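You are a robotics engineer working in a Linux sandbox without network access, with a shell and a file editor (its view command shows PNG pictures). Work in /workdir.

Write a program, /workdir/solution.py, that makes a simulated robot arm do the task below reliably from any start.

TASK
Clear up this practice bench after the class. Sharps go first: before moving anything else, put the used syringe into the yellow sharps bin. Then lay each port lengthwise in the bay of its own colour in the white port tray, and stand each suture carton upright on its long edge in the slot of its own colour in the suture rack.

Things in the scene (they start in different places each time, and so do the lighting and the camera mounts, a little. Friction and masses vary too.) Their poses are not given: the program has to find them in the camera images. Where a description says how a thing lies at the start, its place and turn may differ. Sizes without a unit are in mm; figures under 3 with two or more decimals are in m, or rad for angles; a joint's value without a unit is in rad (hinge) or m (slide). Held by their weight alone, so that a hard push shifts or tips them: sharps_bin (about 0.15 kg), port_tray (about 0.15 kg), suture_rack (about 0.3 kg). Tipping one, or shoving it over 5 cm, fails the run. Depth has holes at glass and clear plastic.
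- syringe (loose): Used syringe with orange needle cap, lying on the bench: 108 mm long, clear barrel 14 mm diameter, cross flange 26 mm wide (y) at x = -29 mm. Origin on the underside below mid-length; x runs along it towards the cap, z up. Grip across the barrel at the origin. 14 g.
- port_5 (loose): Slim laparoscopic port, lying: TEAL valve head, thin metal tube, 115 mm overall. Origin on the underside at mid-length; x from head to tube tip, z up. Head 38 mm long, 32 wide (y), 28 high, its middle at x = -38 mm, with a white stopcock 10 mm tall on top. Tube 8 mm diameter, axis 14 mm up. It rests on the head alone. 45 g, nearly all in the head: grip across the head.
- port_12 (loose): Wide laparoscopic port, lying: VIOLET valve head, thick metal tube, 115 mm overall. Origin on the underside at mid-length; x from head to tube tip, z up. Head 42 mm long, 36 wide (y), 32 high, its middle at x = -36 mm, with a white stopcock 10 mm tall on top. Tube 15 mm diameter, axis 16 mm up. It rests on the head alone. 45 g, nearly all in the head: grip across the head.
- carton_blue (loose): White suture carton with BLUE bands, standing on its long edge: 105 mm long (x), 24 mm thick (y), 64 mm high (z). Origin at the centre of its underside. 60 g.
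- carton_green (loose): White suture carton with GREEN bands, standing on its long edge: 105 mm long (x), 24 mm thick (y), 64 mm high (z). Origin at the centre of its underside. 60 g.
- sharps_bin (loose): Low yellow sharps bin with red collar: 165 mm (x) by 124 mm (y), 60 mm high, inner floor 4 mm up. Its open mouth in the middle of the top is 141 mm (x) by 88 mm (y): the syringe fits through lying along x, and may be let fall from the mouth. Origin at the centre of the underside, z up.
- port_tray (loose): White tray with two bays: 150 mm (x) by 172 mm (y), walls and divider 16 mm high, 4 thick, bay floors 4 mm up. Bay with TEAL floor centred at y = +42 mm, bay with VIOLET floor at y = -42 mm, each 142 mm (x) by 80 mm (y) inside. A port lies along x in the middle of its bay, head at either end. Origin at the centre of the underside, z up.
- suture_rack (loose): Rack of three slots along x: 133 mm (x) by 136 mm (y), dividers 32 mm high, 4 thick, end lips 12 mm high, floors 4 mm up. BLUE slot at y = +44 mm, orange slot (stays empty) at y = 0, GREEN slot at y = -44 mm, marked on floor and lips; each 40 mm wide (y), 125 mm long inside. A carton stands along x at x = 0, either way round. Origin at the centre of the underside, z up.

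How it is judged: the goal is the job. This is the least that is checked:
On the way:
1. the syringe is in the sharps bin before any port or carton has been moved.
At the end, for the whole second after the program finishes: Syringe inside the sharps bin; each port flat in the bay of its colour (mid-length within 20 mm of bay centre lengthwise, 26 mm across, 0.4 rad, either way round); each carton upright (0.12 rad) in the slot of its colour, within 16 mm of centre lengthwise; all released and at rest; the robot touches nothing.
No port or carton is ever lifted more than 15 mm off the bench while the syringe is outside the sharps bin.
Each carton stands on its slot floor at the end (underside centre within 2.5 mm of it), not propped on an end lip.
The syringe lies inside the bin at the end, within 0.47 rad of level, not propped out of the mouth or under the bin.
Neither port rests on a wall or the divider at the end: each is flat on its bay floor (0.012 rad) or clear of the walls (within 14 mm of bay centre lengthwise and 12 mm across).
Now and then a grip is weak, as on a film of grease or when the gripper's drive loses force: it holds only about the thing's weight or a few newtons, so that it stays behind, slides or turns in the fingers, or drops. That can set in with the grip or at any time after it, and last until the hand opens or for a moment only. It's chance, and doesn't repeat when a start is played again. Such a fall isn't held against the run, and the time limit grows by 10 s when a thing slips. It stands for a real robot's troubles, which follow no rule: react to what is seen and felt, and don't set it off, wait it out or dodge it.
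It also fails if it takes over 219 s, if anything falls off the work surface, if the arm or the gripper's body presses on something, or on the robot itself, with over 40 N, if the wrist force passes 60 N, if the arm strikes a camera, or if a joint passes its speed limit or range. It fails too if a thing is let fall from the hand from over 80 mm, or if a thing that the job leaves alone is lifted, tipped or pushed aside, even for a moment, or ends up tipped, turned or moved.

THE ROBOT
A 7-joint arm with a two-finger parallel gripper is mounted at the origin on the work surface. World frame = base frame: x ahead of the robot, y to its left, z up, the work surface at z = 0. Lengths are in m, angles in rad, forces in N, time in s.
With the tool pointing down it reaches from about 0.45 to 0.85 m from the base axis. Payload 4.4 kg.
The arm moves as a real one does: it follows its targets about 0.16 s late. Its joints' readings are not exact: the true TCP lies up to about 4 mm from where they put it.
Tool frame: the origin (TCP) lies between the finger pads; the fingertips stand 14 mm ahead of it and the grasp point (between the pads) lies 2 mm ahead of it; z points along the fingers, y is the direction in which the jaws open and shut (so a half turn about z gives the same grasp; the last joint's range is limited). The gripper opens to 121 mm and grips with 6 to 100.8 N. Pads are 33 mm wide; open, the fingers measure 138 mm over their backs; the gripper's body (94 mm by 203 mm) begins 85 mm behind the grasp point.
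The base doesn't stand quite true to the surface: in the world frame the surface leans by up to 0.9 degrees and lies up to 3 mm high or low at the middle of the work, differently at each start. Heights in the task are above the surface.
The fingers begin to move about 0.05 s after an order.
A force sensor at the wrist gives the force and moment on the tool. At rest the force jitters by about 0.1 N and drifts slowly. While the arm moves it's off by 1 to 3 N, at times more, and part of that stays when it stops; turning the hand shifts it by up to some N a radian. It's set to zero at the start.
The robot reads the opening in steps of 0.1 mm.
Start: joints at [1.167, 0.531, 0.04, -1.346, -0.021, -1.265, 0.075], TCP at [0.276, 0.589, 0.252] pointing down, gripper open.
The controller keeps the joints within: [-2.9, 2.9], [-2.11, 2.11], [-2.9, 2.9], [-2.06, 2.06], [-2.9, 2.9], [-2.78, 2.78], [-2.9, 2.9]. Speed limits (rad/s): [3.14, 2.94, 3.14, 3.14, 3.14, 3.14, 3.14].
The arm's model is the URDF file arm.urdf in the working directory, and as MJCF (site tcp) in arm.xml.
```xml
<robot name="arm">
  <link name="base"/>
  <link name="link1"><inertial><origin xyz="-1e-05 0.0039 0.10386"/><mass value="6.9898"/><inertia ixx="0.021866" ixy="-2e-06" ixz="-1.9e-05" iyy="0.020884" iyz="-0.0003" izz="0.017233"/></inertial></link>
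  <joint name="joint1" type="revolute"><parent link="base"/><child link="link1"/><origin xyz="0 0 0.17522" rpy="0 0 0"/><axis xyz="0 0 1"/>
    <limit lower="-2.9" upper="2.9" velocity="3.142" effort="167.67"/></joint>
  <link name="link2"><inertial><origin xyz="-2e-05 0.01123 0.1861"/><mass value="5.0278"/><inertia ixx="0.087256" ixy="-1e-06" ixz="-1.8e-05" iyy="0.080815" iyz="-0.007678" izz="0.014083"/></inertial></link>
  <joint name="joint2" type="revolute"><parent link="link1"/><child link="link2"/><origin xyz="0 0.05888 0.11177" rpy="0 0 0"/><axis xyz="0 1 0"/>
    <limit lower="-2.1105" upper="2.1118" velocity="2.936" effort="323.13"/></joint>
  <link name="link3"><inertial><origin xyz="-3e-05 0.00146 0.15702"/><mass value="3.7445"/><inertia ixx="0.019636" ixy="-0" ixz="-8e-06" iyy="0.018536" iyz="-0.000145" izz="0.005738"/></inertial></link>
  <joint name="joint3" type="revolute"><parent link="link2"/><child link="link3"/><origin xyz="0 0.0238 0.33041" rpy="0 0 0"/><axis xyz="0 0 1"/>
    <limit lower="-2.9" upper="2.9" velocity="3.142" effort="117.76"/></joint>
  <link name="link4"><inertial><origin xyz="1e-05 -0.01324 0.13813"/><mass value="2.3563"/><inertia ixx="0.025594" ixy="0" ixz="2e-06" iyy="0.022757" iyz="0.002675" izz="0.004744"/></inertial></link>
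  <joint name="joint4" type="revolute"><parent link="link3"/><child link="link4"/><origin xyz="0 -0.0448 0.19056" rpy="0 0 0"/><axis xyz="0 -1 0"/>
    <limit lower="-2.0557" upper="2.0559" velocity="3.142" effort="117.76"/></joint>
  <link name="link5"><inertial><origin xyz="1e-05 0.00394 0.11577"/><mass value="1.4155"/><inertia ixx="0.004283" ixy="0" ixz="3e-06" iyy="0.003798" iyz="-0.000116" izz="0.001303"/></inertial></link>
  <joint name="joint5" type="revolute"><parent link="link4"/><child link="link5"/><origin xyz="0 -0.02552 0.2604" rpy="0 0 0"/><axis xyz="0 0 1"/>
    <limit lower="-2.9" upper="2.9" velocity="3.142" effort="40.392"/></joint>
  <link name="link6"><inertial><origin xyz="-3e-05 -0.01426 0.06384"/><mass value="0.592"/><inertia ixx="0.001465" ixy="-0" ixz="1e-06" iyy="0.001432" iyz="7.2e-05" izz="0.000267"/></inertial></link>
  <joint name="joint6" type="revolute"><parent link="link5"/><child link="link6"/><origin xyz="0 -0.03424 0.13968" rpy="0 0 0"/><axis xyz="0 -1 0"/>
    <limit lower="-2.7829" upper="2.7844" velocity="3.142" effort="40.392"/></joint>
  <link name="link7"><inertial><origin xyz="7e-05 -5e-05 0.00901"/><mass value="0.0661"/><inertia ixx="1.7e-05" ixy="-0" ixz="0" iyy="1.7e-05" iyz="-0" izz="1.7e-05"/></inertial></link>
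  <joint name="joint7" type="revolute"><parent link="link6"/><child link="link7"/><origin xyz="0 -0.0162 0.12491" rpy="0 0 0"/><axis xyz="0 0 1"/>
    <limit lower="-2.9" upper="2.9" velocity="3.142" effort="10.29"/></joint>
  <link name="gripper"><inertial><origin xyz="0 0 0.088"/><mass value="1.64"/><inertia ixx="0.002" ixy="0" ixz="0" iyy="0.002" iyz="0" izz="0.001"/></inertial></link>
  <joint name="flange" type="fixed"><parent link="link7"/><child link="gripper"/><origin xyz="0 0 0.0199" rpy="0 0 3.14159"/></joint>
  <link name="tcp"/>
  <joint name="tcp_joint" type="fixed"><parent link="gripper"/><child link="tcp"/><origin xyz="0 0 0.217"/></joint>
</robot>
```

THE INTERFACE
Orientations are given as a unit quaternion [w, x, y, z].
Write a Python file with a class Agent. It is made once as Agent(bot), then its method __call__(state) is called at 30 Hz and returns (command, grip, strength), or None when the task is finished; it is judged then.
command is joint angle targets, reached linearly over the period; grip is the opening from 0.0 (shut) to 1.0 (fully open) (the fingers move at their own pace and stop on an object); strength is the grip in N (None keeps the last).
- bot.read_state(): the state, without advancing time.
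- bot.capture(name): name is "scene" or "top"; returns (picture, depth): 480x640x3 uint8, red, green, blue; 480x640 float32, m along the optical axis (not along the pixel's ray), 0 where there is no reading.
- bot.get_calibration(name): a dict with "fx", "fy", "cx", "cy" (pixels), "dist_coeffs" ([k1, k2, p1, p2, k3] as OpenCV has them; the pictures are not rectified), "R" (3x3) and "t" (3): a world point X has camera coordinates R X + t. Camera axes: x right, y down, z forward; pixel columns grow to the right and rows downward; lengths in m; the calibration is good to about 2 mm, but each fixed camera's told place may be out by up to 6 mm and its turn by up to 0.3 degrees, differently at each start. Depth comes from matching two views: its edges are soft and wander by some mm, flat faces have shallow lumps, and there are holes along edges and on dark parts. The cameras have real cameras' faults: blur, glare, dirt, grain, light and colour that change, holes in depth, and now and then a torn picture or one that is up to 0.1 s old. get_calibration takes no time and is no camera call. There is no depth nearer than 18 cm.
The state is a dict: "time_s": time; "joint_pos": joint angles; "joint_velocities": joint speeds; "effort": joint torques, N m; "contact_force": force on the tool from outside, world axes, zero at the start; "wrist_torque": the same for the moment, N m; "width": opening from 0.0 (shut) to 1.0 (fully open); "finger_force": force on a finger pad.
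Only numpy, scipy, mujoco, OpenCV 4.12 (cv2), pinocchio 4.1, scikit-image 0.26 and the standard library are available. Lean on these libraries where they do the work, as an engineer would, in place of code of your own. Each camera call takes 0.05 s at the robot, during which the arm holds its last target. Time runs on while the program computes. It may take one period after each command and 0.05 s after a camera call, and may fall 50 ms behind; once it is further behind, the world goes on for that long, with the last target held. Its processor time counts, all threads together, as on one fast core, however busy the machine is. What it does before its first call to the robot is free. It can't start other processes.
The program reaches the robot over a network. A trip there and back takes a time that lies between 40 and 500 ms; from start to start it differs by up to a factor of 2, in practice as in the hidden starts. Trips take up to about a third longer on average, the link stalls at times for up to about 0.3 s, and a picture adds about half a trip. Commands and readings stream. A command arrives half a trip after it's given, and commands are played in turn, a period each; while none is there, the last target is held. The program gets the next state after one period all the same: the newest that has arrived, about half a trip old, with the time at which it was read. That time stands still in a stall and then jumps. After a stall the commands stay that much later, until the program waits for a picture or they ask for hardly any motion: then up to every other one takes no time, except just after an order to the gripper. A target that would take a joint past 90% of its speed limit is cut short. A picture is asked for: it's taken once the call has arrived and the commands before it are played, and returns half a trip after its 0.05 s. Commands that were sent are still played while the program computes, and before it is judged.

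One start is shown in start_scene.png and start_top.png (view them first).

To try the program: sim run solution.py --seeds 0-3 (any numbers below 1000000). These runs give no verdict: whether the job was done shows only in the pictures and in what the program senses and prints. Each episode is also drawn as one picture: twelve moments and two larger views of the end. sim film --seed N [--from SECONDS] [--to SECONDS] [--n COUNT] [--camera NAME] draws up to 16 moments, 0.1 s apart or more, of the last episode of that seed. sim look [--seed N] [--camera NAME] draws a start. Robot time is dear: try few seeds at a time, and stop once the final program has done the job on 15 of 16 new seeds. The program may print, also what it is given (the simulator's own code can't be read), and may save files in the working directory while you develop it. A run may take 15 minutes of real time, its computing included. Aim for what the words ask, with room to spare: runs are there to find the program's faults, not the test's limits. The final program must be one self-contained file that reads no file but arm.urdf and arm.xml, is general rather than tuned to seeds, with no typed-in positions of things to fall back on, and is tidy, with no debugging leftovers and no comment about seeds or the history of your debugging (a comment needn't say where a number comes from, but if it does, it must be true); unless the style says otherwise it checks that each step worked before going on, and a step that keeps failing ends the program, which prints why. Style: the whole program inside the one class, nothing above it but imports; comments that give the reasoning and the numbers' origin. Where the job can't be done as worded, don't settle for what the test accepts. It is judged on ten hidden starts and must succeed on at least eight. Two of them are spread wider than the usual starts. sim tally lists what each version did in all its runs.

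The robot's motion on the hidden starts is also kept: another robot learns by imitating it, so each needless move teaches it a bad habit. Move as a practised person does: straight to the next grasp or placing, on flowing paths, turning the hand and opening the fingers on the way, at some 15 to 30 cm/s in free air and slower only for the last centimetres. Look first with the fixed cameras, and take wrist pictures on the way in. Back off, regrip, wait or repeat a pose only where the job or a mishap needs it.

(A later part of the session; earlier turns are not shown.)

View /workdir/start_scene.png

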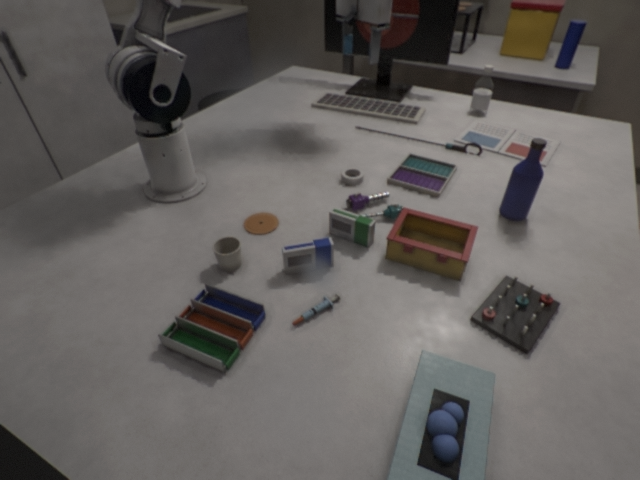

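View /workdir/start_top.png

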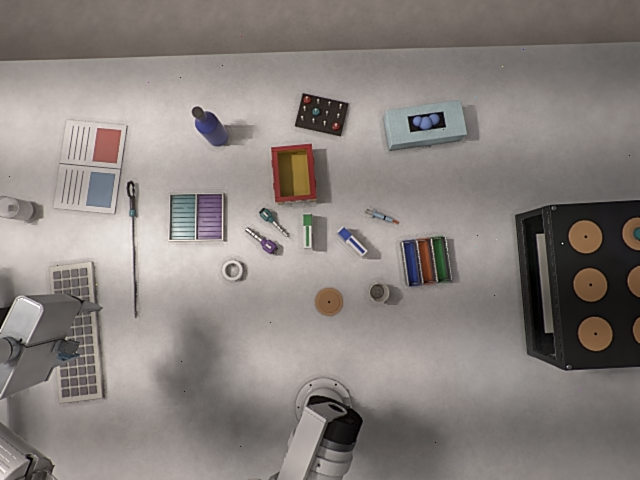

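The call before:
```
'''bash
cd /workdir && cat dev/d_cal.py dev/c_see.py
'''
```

```text

    # ------------------------------------------------------------------ tying cameras and arm together

    def _register(self, view, blurs):
        """Shift, turn and scale the scene camera until it sees the things where the top camera does.
        The scale is there because the two cameras' depths disagree by up to about 1 %."""
        camera, rows, gaps = view.camera, [], []
        for name in self.poses:
            fit = self._fit(name, self.poses[name], [view], blurs=blurs)
            if fit.score > 0.8 and self._in_sight(camera, self._apply(fit.pose, self.extent[name].mean(0)[None]), view.state, (name, fit.pose))[0]:
                middle = self.ITEMS[name].middle if name in self.ITEMS else np.zeros(3)
                seen, wanted = self._apply(fit.pose, middle), self._apply(self.poses[name], middle)
                x, y, _ = seen - self.MIDDLE
                rows += [(1, 0, -y, x), (0, 1, x, y)]
                gaps += list((wanted - seen)[:2])
        rows, gaps = np.reshape(rows, (-1, 4)), np.array(gaps)
        # Good fits agree to about 1.5 mm; one that is further out counts for less.
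        prior, weight = np.diag(np.array([0.008, 0.008, 0.005, 0.005]) ** -2), np.ones(len(gaps))
        for _ in range(4):
            weighted = rows.T * weight / 0.0015 ** 2
            change = np.linalg.solve(prior + weighted @ rows, weighted @ gaps)
            weight = 1 / (1 + ((gaps - rows @ change) / 0.0025) ** 2)
        camera.gain *= 1 + change[3]
        camera.pose[:3, 3] = (camera.pose[:3, 3] - self.MIDDLE) * (1 + change[3])
        camera.pose = self._pose(self.MIDDLE + (*change[:2], 0), z=change[2]) @ camera.pose

    def _link_rows(self, point):
        """How a bench point moves in the robot's frame with the link's shift, turn and scale."""
        arm = point - self.MIDDLE
        return np.c_[np.eye(3), np.cross(np.eye(3), arm).T, arm, np.zeros((3, 7))]

    def _correct_link(self, rows, gaps, spreads):
        """Kalman update of the link between bench frame and joint readings: a shift, a turn, a
        scale and an offset for each joint."""
        rows = np.atleast_2d(rows)
        gain = self.doubt @ rows.T @ np.linalg.inv(rows @ self.doubt @ rows.T + np.diag(np.square(spreads)))
        self.link += gain @ gaps
        self.doubt -= gain @ rows @ self.doubt
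        turn = Rotation.from_rotvec(self.link[3:6]).inv()
        shoulder = self.model.body("link1")
        shoulder.pos = self.MIDDLE + turn.apply(self.shoulder - self.MIDDLE - self.link[:3])
        shoulder.quat = turn.as_quat(scalar_first=True)

    def _start_link(self):
        """First estimate of the link, from the cameras' told poses and the task's error bounds
        (6 mm and 0.3 degrees a camera, 3 mm for the bench, 4 mm at the TCP)."""
        self.doubt = np.diag(np.array([0.03] * 6 + [0.004] + [0.002] * 7) ** 2)
        rows, gaps, spreads = [self._link_rows(self.MIDDLE)[2]], [0.0], [0.002]
        for camera in self.cameras:
            eye = camera.pose[:3, 3]
            rows += [*self._link_rows(eye), *np.eye(14)[3:6]]
            gaps += [*(camera.told[:3, 3] - eye),
                     *Rotation.from_matrix(camera.told[:3, :3] @ camera.pose[:3, :3].T).as_rotvec()]
            spreads += [0.0035] * 3 + [0.002] * 3
        self._correct_link(np.array(rows), np.array(gaps), spreads)

    def _measure_hand(self, view):
        """Correct the link from the flat faces of the hand's body that a view shows.

        In depth pictures the body is a box 60 x 200 x 115 mm whose lid is the flange, 217 mm
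        behind the TCP."""
        half, middle = np.array([0.030, 0.100, 0.0575]), np.array([0, 0, -0.1595])
        body = self._tool(view.state["joint_pos"]) @ self._pose(middle / (1 + self.link[6]))
        corners = self._apply(body, np.array(list(itertools.product((-1, 1), repeat=3))) * (half + 0.015))
        pixels = self._project(view.camera, corners)
        (left, top), (right, bottom) = np.clip([pixels.min(0), pixels.max(0)], 0, (640, 480)).astype(int)
        window = np.s_[top:bottom, left:right]
        local = (view.camera.rays[window] * view.depth[window][..., None] * view.camera.gain).reshape(-1, 3)
        to_body = np.linalg.inv(body) @ view.camera.pose
        points = self._apply(to_body, local) * (1 + self.link[6])
        points = points[(abs(points) < half + 0.015).all(1)]
        sight = to_body[:3, 3] - np.sign(to_body[:3, 3]) * half
        facing = np.sign(to_body[:3, 3]) * sight / np.linalg.norm(sight)
        offset, counts = np.zeros(3), np.zeros(3)
        for gate in (0.012, 0.006, 0.004, 0.004):
            for axis in range(3):
                shifted = points - offset
                gap = shifted[:, axis] - np.sign(to_body[axis, 3]) * half[axis]
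                # Leave out the rounded edges, and the middle, where the wrist and a bracket sit.
                on_face = (abs(gap) < gate) & np.delete(abs(shifted) < half - 0.009, axis, 1).all(1)
                on_face &= abs(shifted[:, 1]) > 0.036
                counts[axis] = on_face.sum()
                if counts[axis] > 60:
                    offset[axis] += np.median(gap[on_face])
        moves = np.zeros((3, 7))
        mujoco.mj_jac(self.model, self.data, moves, None, body[:3, 3], self.model.body("gripper").id)
        rows = -self._link_rows(body[:3, 3])
        rows[:, 7:] = moves
        # A face reads to about 1 mm: worse at a glancing angle, and far out from the middle of the work.
        good = (counts > 60) & (facing > 0.2)
        self.note("hand", view.camera.name, body[:3, 3] * 1000, self._heading(body), offset * 1000, counts, facing)  #DEV
        if good.any():
            spreads = 0.0006 + 0.0003 / facing[good] + 0.005 * max(0, np.linalg.norm(body[:3, 3] - self.MIDDLE) - 0.5)
            self._correct_link((body[:3, :3].T @ rows)[good], offset[good], spreads)

    # ------------------------------------------------------------------ kinematics and motion

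    def _tool(self, joints):
        """The TCP's pose in the bench frame for joint readings."""
        self.data.qpos[:] = joints + self.link[7:]
        mujoco.mj_kinematics(self.model, self.data)
        mujoco.mj_comPos(self.model, self.data)
        pose = self._pose(self.MIDDLE + (self.data.site_xpos[0] - self.MIDDLE) / (1 + self.link[6]))
        pose[:3, :3] = self.data.site_xmat[0].reshape(3, 3)
        return pose

    def _hand_pose(self, target):
        return self._pose(target[:3], x=np.pi + target[5], y=target[4], z=target[3])

    def _solve(self, target, joints, margin):
        """Joint angles for a hand target, by Newton steps from `joints`; None if it is out of
        reach or within `margin` of a joint's limit.

        The spare joint is joint 3. Swinging it negative tucks the elbow aside, which lets the
        wrist come 0.39 m from the base instead of 0.49 m before joint 4 meets its limit."""
        pose, joints = self._hand_pose(target), joints.copy()
        wrist = pose[:3, 3] - 0.362 * pose[:3, 2]
        joints[2] = -1.25 * np.clip((0.63 - np.hypot(*wrist[:2])) / 0.24, 0, 1.05) ** 2
        jacobian, free = np.zeros((6, 7)), [0, 1, 3, 4, 5, 6]
        for _ in range(8):
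            now = self._tool(joints)
            error = np.r_[pose[:3, 3] - now[:3, 3], Rotation.from_matrix(pose[:3, :3] @ now[:3, :3].T).as_rotvec()]
            if abs(error).max() < 2e-5:
                break
            mujoco.mj_jacSite(self.model, self.data, jacobian[:3], jacobian[3:], 0)
            step = np.linalg.lstsq(jacobian[:, free], error, rcond=1e-3)[0]
            joints[free] += step / max(1, abs(step).max() / 0.5)
        # A straight elbow or wrist (joints 4 and 6 at zero) is singular.
        inside = (abs(joints) < self.model.jnt_range[:, 1] - margin).all() and max(joints[3], joints[5]) < -6 * margin
        return joints if inside and abs(error).max() < 1e-3 else None

    def _trace(self, start, joints, goal):
        """The joints at `goal` if the arm can get there from `start` by a raised path, else None."""
        line = self._line(start, goal, 10)
        line[:, 2] = np.maximum(line[:, 2], 0.11)
        for target in (*line, goal):
            joints = self._solve(target, joints, 0.025)
            if joints is None:
                break
        return joints

    @staticmethod
    def _line(start, goal, count):
        """Targets from start to goal. Turning starts and ends gently, and the way bows outwards
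        where it would pass near the base."""
        share = np.linspace(0, 1, count)
        line = start + share[:, None] * (goal - start)
        line[:, 3:] = start[3:] + (share ** 2 * (3 - 2 * share))[:, None] * (goal - start)[3:]
        radius = np.hypot(line[:, 0], line[:, 1])
        bow = max(0, min(radius[0], radius[-1], 0.52) - radius.min())
        line[:, :2] *= (1 + bow * 4 * share * (1 - share) / radius)[:, None]
        return line

    def _sync_target(self):
        """Restate the commanded joints as a target, so that a corrected link causes no jump."""
        pose = self._tool(self.joints)
        roll, tilt, heading = Rotation.from_matrix(pose[:3, :3] * (1, -1, -1)).as_euler("xyz")
        if self.target is not None:
            heading += 2 * np.pi * np.round((self.target[3] - heading) / (2 * np.pi))
        self.target = np.r_[pose[:3, 3], heading, tilt, roll]

    def _hand_boxes(self, opening, load=None):
        """Fingers, body, wrist and any load as boxes (middle, half sizes) in the tool frame."""
        boxes = [((0, side * (opening + self.FINGER) / 2, -0.035), (0.0165, self.FINGER / 2, 0.049)) for side in (-1, 1)]
        # The body's stated 94 mm take in a bracket on its -x side.
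        boxes += [((0, 0, -0.15), (0.031, 0.1015, 0.067)), ((-0.047, 0, -0.105), (0.018, 0.018, 0.022)),
                  ((0, 0, -0.36), (0.125, 0.125, 0.05))]
        if load is not None:
            boxes.append(((load.min(0) + load.max(0)) / 2, np.ptp(load, axis=0) / 2))
        return np.array(boxes)

    def _obstacles(self, *without):
        """Height of whatever stands on each plan cell: clutter as seen, things as modelled."""
        heights = self.clutter.copy()
        for name, pose in self.poses.items():
            if name not in without:
                if name not in self.footprints or self.footprints[name][0] is not pose:
                    self.footprints[name] = pose, self._footprint(name, pose)
                np.maximum(heights, self.footprints[name][1], out=heights)
        return heights

    def _footprint(self, name, pose):
        """A thing's heights on the plan grid, from rays finer than its 4 mm walls."""
        corners = self._apply(pose, self.extent[name])
        x, y = np.meshgrid(*(np.arange(low, high, 0.003) for low, high in zip(corners.min(0)[:2], corners.max(0)[:2])))
        self._stage({name: pose})
        eye = np.r_[corners.mean(0)[:2], 5.0]
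        points = self._cast(eye, np.dstack([x, y, 0 * x]) - eye)[0].reshape(-1, 3)
        heights = np.zeros(self.GRID_SHAPE)
        np.maximum.at(heights, self._cells(points), points[:, 2])
        return heights

    def _standing(self, heights, place):
        """The tops of the columns round a place that stand higher than the holders' floors."""
        window = tuple(slice(max(cell - 70, 0), cell + 70) for cell in self._cells(place))
        standing = heights[window] > 0.005
        return np.c_[self.grid[window][standing], heights[window][standing]]

    def _clearance(self, target, boxes, columns):
        """The least distance, up to 20 mm, from the hand's boxes to the bench's standing columns."""
        pose, least = self._hand_pose(target), 0.02
        for middle, half in boxes:
            centre, span = self._apply(pose, middle), abs(pose[:3, :3]) @ half
            near = columns[(abs(columns[:, :2] - centre[:2]) < span[:2] + 0.02).all(1) & (columns[:, 2] > centre[2] - span[2] - 0.02)]
            # Each column is tried at several levels, since the box may be tilted.
            points = np.vstack([np.minimum(near, (np.inf, np.inf, centre[2] + level * span[2])) for level in (-1, -0.8, -0.55, -0.25, 0.2)])
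            outside = abs((points - centre) @ pose[:3, :3]) - half
            least = (np.linalg.norm(np.maximum(outside, 0), axis=1) + np.minimum(outside.max(1), 0)).min(initial=least)
        return least

    def _lowest(self, target, boxes):
        """The height of the boxes' lowest corner."""
        pose = self._hand_pose(target)
        return (self._apply(pose, boxes[:, 0])[:, 2] - boxes[:, 1] @ abs(pose[2, :3])).min()

    def _safe_height(self, targets, boxes, heights):
        """The lowest TCP height at which the boxes pass over everything, at each of the targets."""
        unit = np.array(list(itertools.product(np.linspace(-1, 1, 5), np.linspace(-1, 1, 9), (-1, 1))))
        points = (boxes[:, None, 0] + boxes[:, None, 1] * unit).reshape(-1, 3)
        # Widening obstacles by 20 mm covers the gaps between the points and corners the arm cuts.
        heights = cv2.dilate(heights, cv2.getStructuringElement(cv2.MORPH_ELLIPSE, (9, 9)))
        placed = np.array([self._apply(self._hand_pose(target), points) for target in targets])
        return (heights[self._cells(placed)] - placed[..., 2]).max(1) + targets[:, 2]

    def _arch(self, goal, boxes, heights, margin, rise=0.0):
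        """A path to `goal`: straight up until clear, over in an arch while turning, straight down.
        `margin` is kept over everything and `rise` is the least straight stretch at either end."""
        start, share = self.target, np.linspace(0, 1, 50)
        line, span = self._line(start, goal, len(share)), np.linalg.norm((goal - start)[:2])
        if span < 0.008 and abs(goal - start)[3:].max() < 0.05:
            return line
        floor = self._safe_height(line, boxes, heights) + margin
        floor[[0, -1]] = np.maximum(floor[[0, -1]], line[[0, -1], 2] + rise)
        # The arch stands on the line between its ends and is as low as the floor under it allows.
        ends = np.array([floor[:4].max(), floor[-4:].max()])
        base = ends[0] + share * (ends[1] - ends[0])
        ramp = np.clip(np.minimum(share, 1 - share) * max(span / 0.14, 2), 0, 1)
        shape = np.sqrt(1 - (1 - ramp) ** 2)
        line[:, 2] = base + shape * max(min(0.03, span / 4), ((floor - base)[1:-1] / shape[1:-1]).max())
        return np.vstack([start, line, goal])

    def _follow(self, path, watch=None, opening=None, landing=0.3):
        """Run along a path with a smooth speed profile, braking at `landing` m/s2 at its end.

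        The fingers go to `opening` once the hand is on its way sideways. If `watch` reports
        trouble the hand brakes along the path. Returns the trouble, or None."""
        def lengths(points):
            steps = np.diff(points, axis=0)
            turning = np.linalg.norm(steps[:, 3:], axis=1) * self.SPEED / self.TURN_SPEED
            return np.r_[0, np.cumsum(np.maximum(np.linalg.norm(steps[:, :3], axis=1), turning) + 1e-9)]
< truncated lines 251-403 >
        groups = np.array([not arm, arm, 0, 0, 0, 0], np.uint8)
        mujoco.mj_multiRay(self.model, self.data, eye, flat, groups, True, -1, geom, reach, None, count, 10.0)
        geom, reach = geom.reshape(rays.shape[:-1]), reach.reshape(rays.shape[:-1])
        body = np.where(geom < 0, 0, self.model.geom_bodyid[geom])
        return eye + rays * reach[..., None], self.model.geom_rgba[geom, :3], body

    # ------------------------------------------------------------------ pictures

    def _make_camera(self, name):
        told = self.bot.get_calibration(name)
        matrix = np.array([[told["fx"], 0, told["cx"]], [0, told["fy"], told["cy"]], [0, 0, 1]])
        lens = np.asarray(told["dist_coeffs"], float)
        pixels = np.dstack(np.meshgrid(np.arange(640.0), np.arange(480.0)))
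        rays = cv2.undistortPoints(pixels.reshape(-1, 1, 2), matrix, lens).reshape(480, 640, 2)
        pose = np.eye(4)
        pose[:3, :3] = np.transpose(told["R"])
        pose[:3, 3] = -pose[:3, :3] @ told["t"]
        rays = np.dstack([rays, np.ones((480, 640))]).astype(np.float32)
        # Until the clutter has been mapped, the camera expects a bare bench behind the things.
        return SimpleNamespace(name=name, matrix=matrix, lens=lens, rays=rays, told=pose, pose=pose.copy(), gain=1.0, unmapped=None,
                               back_rgb=np.ones((480, 640, 3), np.float32), back_height=np.zeros((480, 640), np.float32))

    def _project(self, camera, points):
        local = self._apply(np.linalg.inv(camera.pose), points)
        return cv2.projectPoints(local, np.zeros(3), np.zeros(3), camera.matrix, camera.lens)[0][:, 0]

    def _cloud(self, camera, depth, step=1):
        """Depth readings as points in the bench frame; a hole gives the camera's own place."""
        local = camera.rays[::step, ::step] * (depth[::step, ::step, None] * np.float32(camera.gain))
        return cv2.transform(local, camera.pose[:3])

    def _level(self, camera, depth):
        """Turn and lift the camera about the middle of the work until it sees the bench at z = 0."""
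        points = self._cloud(camera, depth, 4).reshape(-1, 3) - self.MIDDLE
        points = points[(abs(points) < (0.28, 0.55, 0.04)).all(1)]
        basis = np.c_[points[:, :2], np.ones(len(points))]
        near = np.ones(len(points), bool)
        for _ in range(7):
            plane = np.linalg.lstsq(basis[near], points[near, 2], rcond=None)[0]
            error = points[:, 2] - basis @ plane
            near = abs(error) < 2.3 * error[near].std()
        camera.pose = (self._pose(self.MIDDLE, x=-plane[1], y=plane[0])
                       @ self._pose(-self.MIDDLE - (0, 0, plane[2])) @ camera.pose)

    def _develop(self, camera, picture, depth, state):
        """A view: height over the bench, and colour as a share of the bare bench's nearby, which
        takes out the light's colour, flicker bands and soft shadows."""
        points = self._cloud(camera, depth)
        rgb = picture.astype(np.float32)
        small = cv2.resize(rgb, (80, 60), interpolation=cv2.INTER_AREA)
        bare = abs(points[4::8, 4::8, 2]) < 0.006
        white = np.median(small[bare], axis=0)
        bare &= np.linalg.norm(self._chroma(small / white), axis=2) < 0.08
        weight = bare[..., None].astype(np.float32)
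        local = ((cv2.GaussianBlur(small * weight, (0, 0), 4) + 0.01 * white)
                 / (cv2.GaussianBlur(weight, (0, 0), 4)[..., None] + 0.01))
        return SimpleNamespace(camera=camera, state=state, depth=depth, valid=(depth > 0).astype(np.float32),
                               height=points[..., 2], rgb=rgb / cv2.resize(local, (640, 480)))

    @staticmethod
    def _chroma(rgb):
        """Two opponent colour channels over brightness; the 0.2 keeps grain in dark parts small."""
        mixed = cv2.transform(rgb, np.array([[0.71, -0.71, 0], [0.41, 0.41, -0.82], [1 / 3, 1 / 3, 1 / 3]]))
        return mixed[..., :2] / (mixed[..., 2:] + 0.2)

    def _features(self, rgb, height, valid, colour_blur, height_blur):
        """Blurred chroma and height, scaled so that a unit is about as telling in each."""
        chroma = self._chroma(cv2.GaussianBlur(rgb, (0, 0), colour_blur))
        height = (cv2.GaussianBlur(height * valid, (0, 0), height_blur)
                  / (cv2.GaussianBlur(valid, (0, 0), height_blur) + 1e-4))
        return np.dstack([chroma / 0.06, height / self.HEIGHT_UNIT])

    def _view_features(self, view):
        return self._features(view.rgb, view.height, view.valid, 0.7, 0.7)

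    # ------------------------------------------------------------------ matching models to pictures

    def _patch(self, view, name, pose, margin):
        """The part of a view round a thing, with its rays and the pixels that the arm leaves in sight."""
        pixels = self._project(view.camera, self._apply(pose, self.extent[name]))
        low = np.clip(pixels.min(0) - margin, 0, (632, 472)).astype(int)
        high = np.clip(pixels.max(0) + margin, low + 8, (640, 480)).astype(int)
        window = np.s_[low[1]:high[1], low[0]:high[0]]
        eye, turn = view.camera.pose[:3, 3].copy(), view.camera.pose[:3, :3]
        rays = view.camera.rays[window]
        self._stage({}, view.state)
        hidden = (self._cast(eye, rays[::2, ::2] @ turn.T, arm=True)[2] > 0).astype(np.uint8)
        hidden = cv2.dilate(cv2.resize(hidden, rays.shape[1::-1], interpolation=cv2.INTER_NEAREST), np.ones((5, 5)))
        # Rays are dithered within their pixels, so that drawn edges move smoothly with the pose.
        rays = (rays + self.dither[window] / view.camera.matrix[0, 0]) @ turn.T
        return SimpleNamespace(camera=view.camera, window=window, eye=eye, rays=rays, open=hidden == 0,
                               rgb=view.rgb[window], height=view.height[window], valid=view.valid[window])

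    def _draw(self, patch, poses, blur):
        """Features of the models among the clutter as the camera would show them, and the points and bodies drawn."""
        self._stage(poses)
        points, rgb, body = self._cast(patch.eye, patch.rays)
        # Along a ray that points downwards, whichever is higher is nearer.
        back = patch.camera.back_height[patch.window]
        body[back > points[..., 2]] = 0
        rgb = np.where(body[..., None] > 0, rgb, patch.camera.back_rgb[patch.window])
        height = np.where(body > 0, points[..., 2].astype(np.float32), back)
        # The cameras' own softness: about 0.9 pixel in colour and 1.5 in depth.
        return self._features(rgb, height, np.ones_like(height), np.hypot(blur, 0.9), np.hypot(blur, 1.5)), points, body

    def _fit(self, name, pose, views, free=(0, 1, 5), blurs=(2.5, 1.5, 1.0, 1.0)):
        """Gauss-Newton fit of a thing's drawing to the views, from coarse blur to fine.

        `free` picks among shifts along x, y, z and turns about them. Returns the pose, a match
        score (1 is perfect, 0 no trace), the log-likelihood it explains, and their product, its worth.
        """
        free, others = list(free), {k: v for k, v in self.poses.items() if k != name}
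        patches = [self._patch(view, name, pose, 4 + 2 * blurs[0]) for view in views]
        own_id = self.model.body(name).id
        # A step of more than about 8 mm or 0.15 rad would leave the range where gradients hold.
        limit = np.array([0.008] * 3 + [0.15] * 3)[free]
        for blur in blurs:
            centre = self._apply(pose, self.extent[name].mean(0))
            information, gradient, drawings = np.diag(limit ** -2), np.zeros(len(free)), []
            for patch in patches:
                drawn, points, body = self._draw(patch, {**others, name: pose}, blur)
                own = body == own_id
                if not (own & patch.open).any():
                    continue
                seen = self._features(patch.rgb, patch.height, patch.valid, blur, blur)
                # A pixel beside the outline moves with the nearest drawn point.
                gap, nearest = ndimage.distance_transform_edt(~own, return_indices=True)
                used = (gap < 1.5 + 1.5 * blur) & patch.open
                spot = points[nearest[0][used], nearest[1][used]]
                motion = np.dstack([np.tile(np.eye(3), (len(spot), 1, 1)),
                                    np.cross(np.eye(3), (spot - centre)[:, None]).transpose(0, 2, 1)])[..., free]
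                turn = patch.camera.pose[:3, :3]
                local, shift = (spot - patch.eye) @ turn, turn.T @ motion
                flow = ((shift[:, :2] - (local[:, :2] / local[:, 2:])[..., None] * shift[:, 2:])
                        * (patch.camera.matrix[0, 0] / local[:, 2])[:, None, None])
                slope = np.stack(np.gradient(drawn, axis=(1, 0)), -1)[used]
                jacobian = -slope @ flow
                cover = cv2.GaussianBlur(own.astype(np.float32), (0, 0), np.hypot(blur, 1.5))[used]
                jacobian[:, 2] += motion[:, 2] * cover[:, None] / self.HEIGHT_UNIT
                # Glare and dirt on the lens wash colours out, so their strength is fitted too.
                want, got = drawn[used], seen[used]
                gain = np.clip((want * got)[:, :2].sum() / ((want[:, :2] ** 2).sum() + 1), 0.3, 1.3)
                scale = np.array([gain, gain, 1])
                error = got - want * scale
                drawings.append((patch, used, want * scale, got, scale))
                weight = 1 / (1 + (error / 2) ** 2)
                weight[:, 2] *= patch.valid[used]
                jacobian = (jacobian * scale[:, None]).reshape(-1, len(free))
                information += jacobian.T @ (jacobian * weight.reshape(-1, 1))
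                gradient += jacobian.T @ (error * weight).ravel()
            step = np.zeros(6)
            step[free] = np.clip(np.linalg.solve(information, gradient), -limit, limit)
            moved = self._pose(centre + step[:3])
            moved[:3, :3] = Rotation.from_rotvec(step[3:]).as_matrix()
            pose = moved @ self._pose(-centre) @ pose
            # Nothing sinks into the bench; 3 mm allows for round parts being bounded by boxes.
            pose[2, 3] -= min(0, self._apply(pose, self.hull[name])[:, 2].min() + 0.003)
        # Score: how well what the thing adds to the drawing agrees with what the rest leaves unexplained.
        sums, explained = np.full((3, 3), 1e-6), 0.0
        for patch, used, want, got, scale in drawings:
            empty = self._draw(patch, others, blurs[-1])[0][used] * scale
            known = np.c_[np.ones((len(got), 2)), patch.valid[used]]
            added, left = (want - empty) * known, np.clip(got - empty, -12, 12) * known
            sums += [(added * left).sum(0), (added ** 2).sum(0), (left ** 2).sum(0)]
            explained += (np.log1p(left ** 2 / 4) - np.log1p((left - added) ** 2 / 4)).sum()
        both, added, left = sums[:, :2].sum(1)
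        colour = both / np.sqrt(added * (left + 0.03 * added))
        height = 2 * sums[0, 2] / (sums[1, 2] + sums[2, 2]) if drawings else 0.0
        # Colour says little about a port on a floor of its own colour, and then counts for less.
        share = np.clip(added / (added + sums[1, 2]), 0.2, 0.6)
        score = float(np.clip(colour, 0, 1) ** share * np.clip(height, 0, 1) ** (1 - share))
        return SimpleNamespace(pose=pose, score=score, explained=explained, worth=max(explained, 0.0) * score)

    def _cells(self, points):
        """Plan grid indices of points, clipped to the grid."""
        cells = np.floor((points[..., :2] - self.GRID_ORIGIN) / self.CELL).astype(int)
        return np.clip(cells[..., 0], 0, self.GRID_SHAPE[0] - 1), np.clip(cells[..., 1], 0, self.GRID_SHAPE[1] - 1)

    def _plan_view(self, view, features):
        """A view's features laid out on the plan grid, as if seen from straight above."""
        points = self._cloud(view.camera, view.depth)
        used = view.height < 0.15
        index, size = np.ravel_multi_index(self._cells(points[used]), self.GRID_SHAPE), np.prod(self.GRID_SHAPE)
        count = np.bincount(index, minlength=size) + 1e-3
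        return np.array([(np.bincount(index, channel, size) / count).reshape(self.GRID_SHAPE)
                         for channel in features[used].T], np.float32)

    def _template(self, name, rest):
        """Plan features of a thing in a resting pose and its mask, at each of the searched headings."""
        half = int(np.linalg.norm(self._apply(rest, self.extent[name])[:, :2], axis=1).max() / self.CELL) + 3
        line = np.arange(-half, half + 1) * self.CELL
        x, y = np.meshgrid(line, line, indexing="ij")
        self._stage({name: rest})
        points, rgb, body = self._cast(np.array([0, 0, 5.0]), np.dstack([x, y, np.full_like(x, -5)]))
        features = self._features(rgb, points[..., 2].astype(np.float32), np.ones(x.shape, np.float32), 0.7, 0.9)
        mask = cv2.dilate((body > 0).astype(np.float32), np.ones((5, 5)))
        stack = np.dstack([features * mask[..., None], mask])
        return np.array([cv2.warpAffine(stack, cv2.getRotationMatrix2D((half, half), np.degrees(heading), 1), x.shape)
                         for heading in self.HEADINGS]).transpose(0, 3, 1, 2)

    def _candidates(self, name, rest, plan, count, spread):
        """Poses for a way of resting, by correlation over the plan: the best `count`, if they score
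        within `spread` of the very best."""
        template = self._template(name, rest)
        half = template.shape[-1] // 2
        # Only cells where there is something to see are tried.
        rows, columns = np.nonzero(self.within & (cv2.blur(np.linalg.norm(plan, axis=0), (3, 3)) > 0.8))
        padded = np.pad(plan, ((0, 0), (half, half), (half, half)))
        stride = 2 if name in self.HOLDERS else 1
        keep = (rows % stride == 0) & (columns % stride == 0)
        rows, columns = rows[keep], columns[keep]
        windows = np.lib.stride_tricks.sliding_window_view(padded, template.shape[-2:], (1, 2))
        windows = windows[..., ::stride, ::stride][:, rows, columns].reshape(3, len(rows), template[0, 0, ::stride, ::stride].size)
        template = template[..., ::stride, ::stride].reshape(len(template), 4, -1).transpose(1, 2, 0)
        both, seen, drawn = windows @ template[:3], windows ** 2 @ template[3], (template[:3] ** 2).sum(1)
        colour = both[:2].sum(0) / np.sqrt(drawn[:2].sum(0) * (seen[:2].sum(0) + 0.03 * drawn[:2].sum(0)) + 1e-6)
        score = colour / 2 + both[2] / (seen[2] + drawn[2])
        found, least = [], max(0.25, score.max(initial=0) - spread)
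        while len(found) < count and score.max(initial=0) > least:
            cell, turn = np.unravel_index(score.argmax(), score.shape)
            found.append(self._pose((*self.grid[rows[cell], columns[cell]], 0), z=self.HEADINGS[turn]) @ rest)
            close = np.hypot(rows - rows[cell], columns - columns[cell]) < 6
            score[np.ix_(close, np.cos(self.HEADINGS - self.HEADINGS[turn]) > -0.3)] = 0
        return found
```

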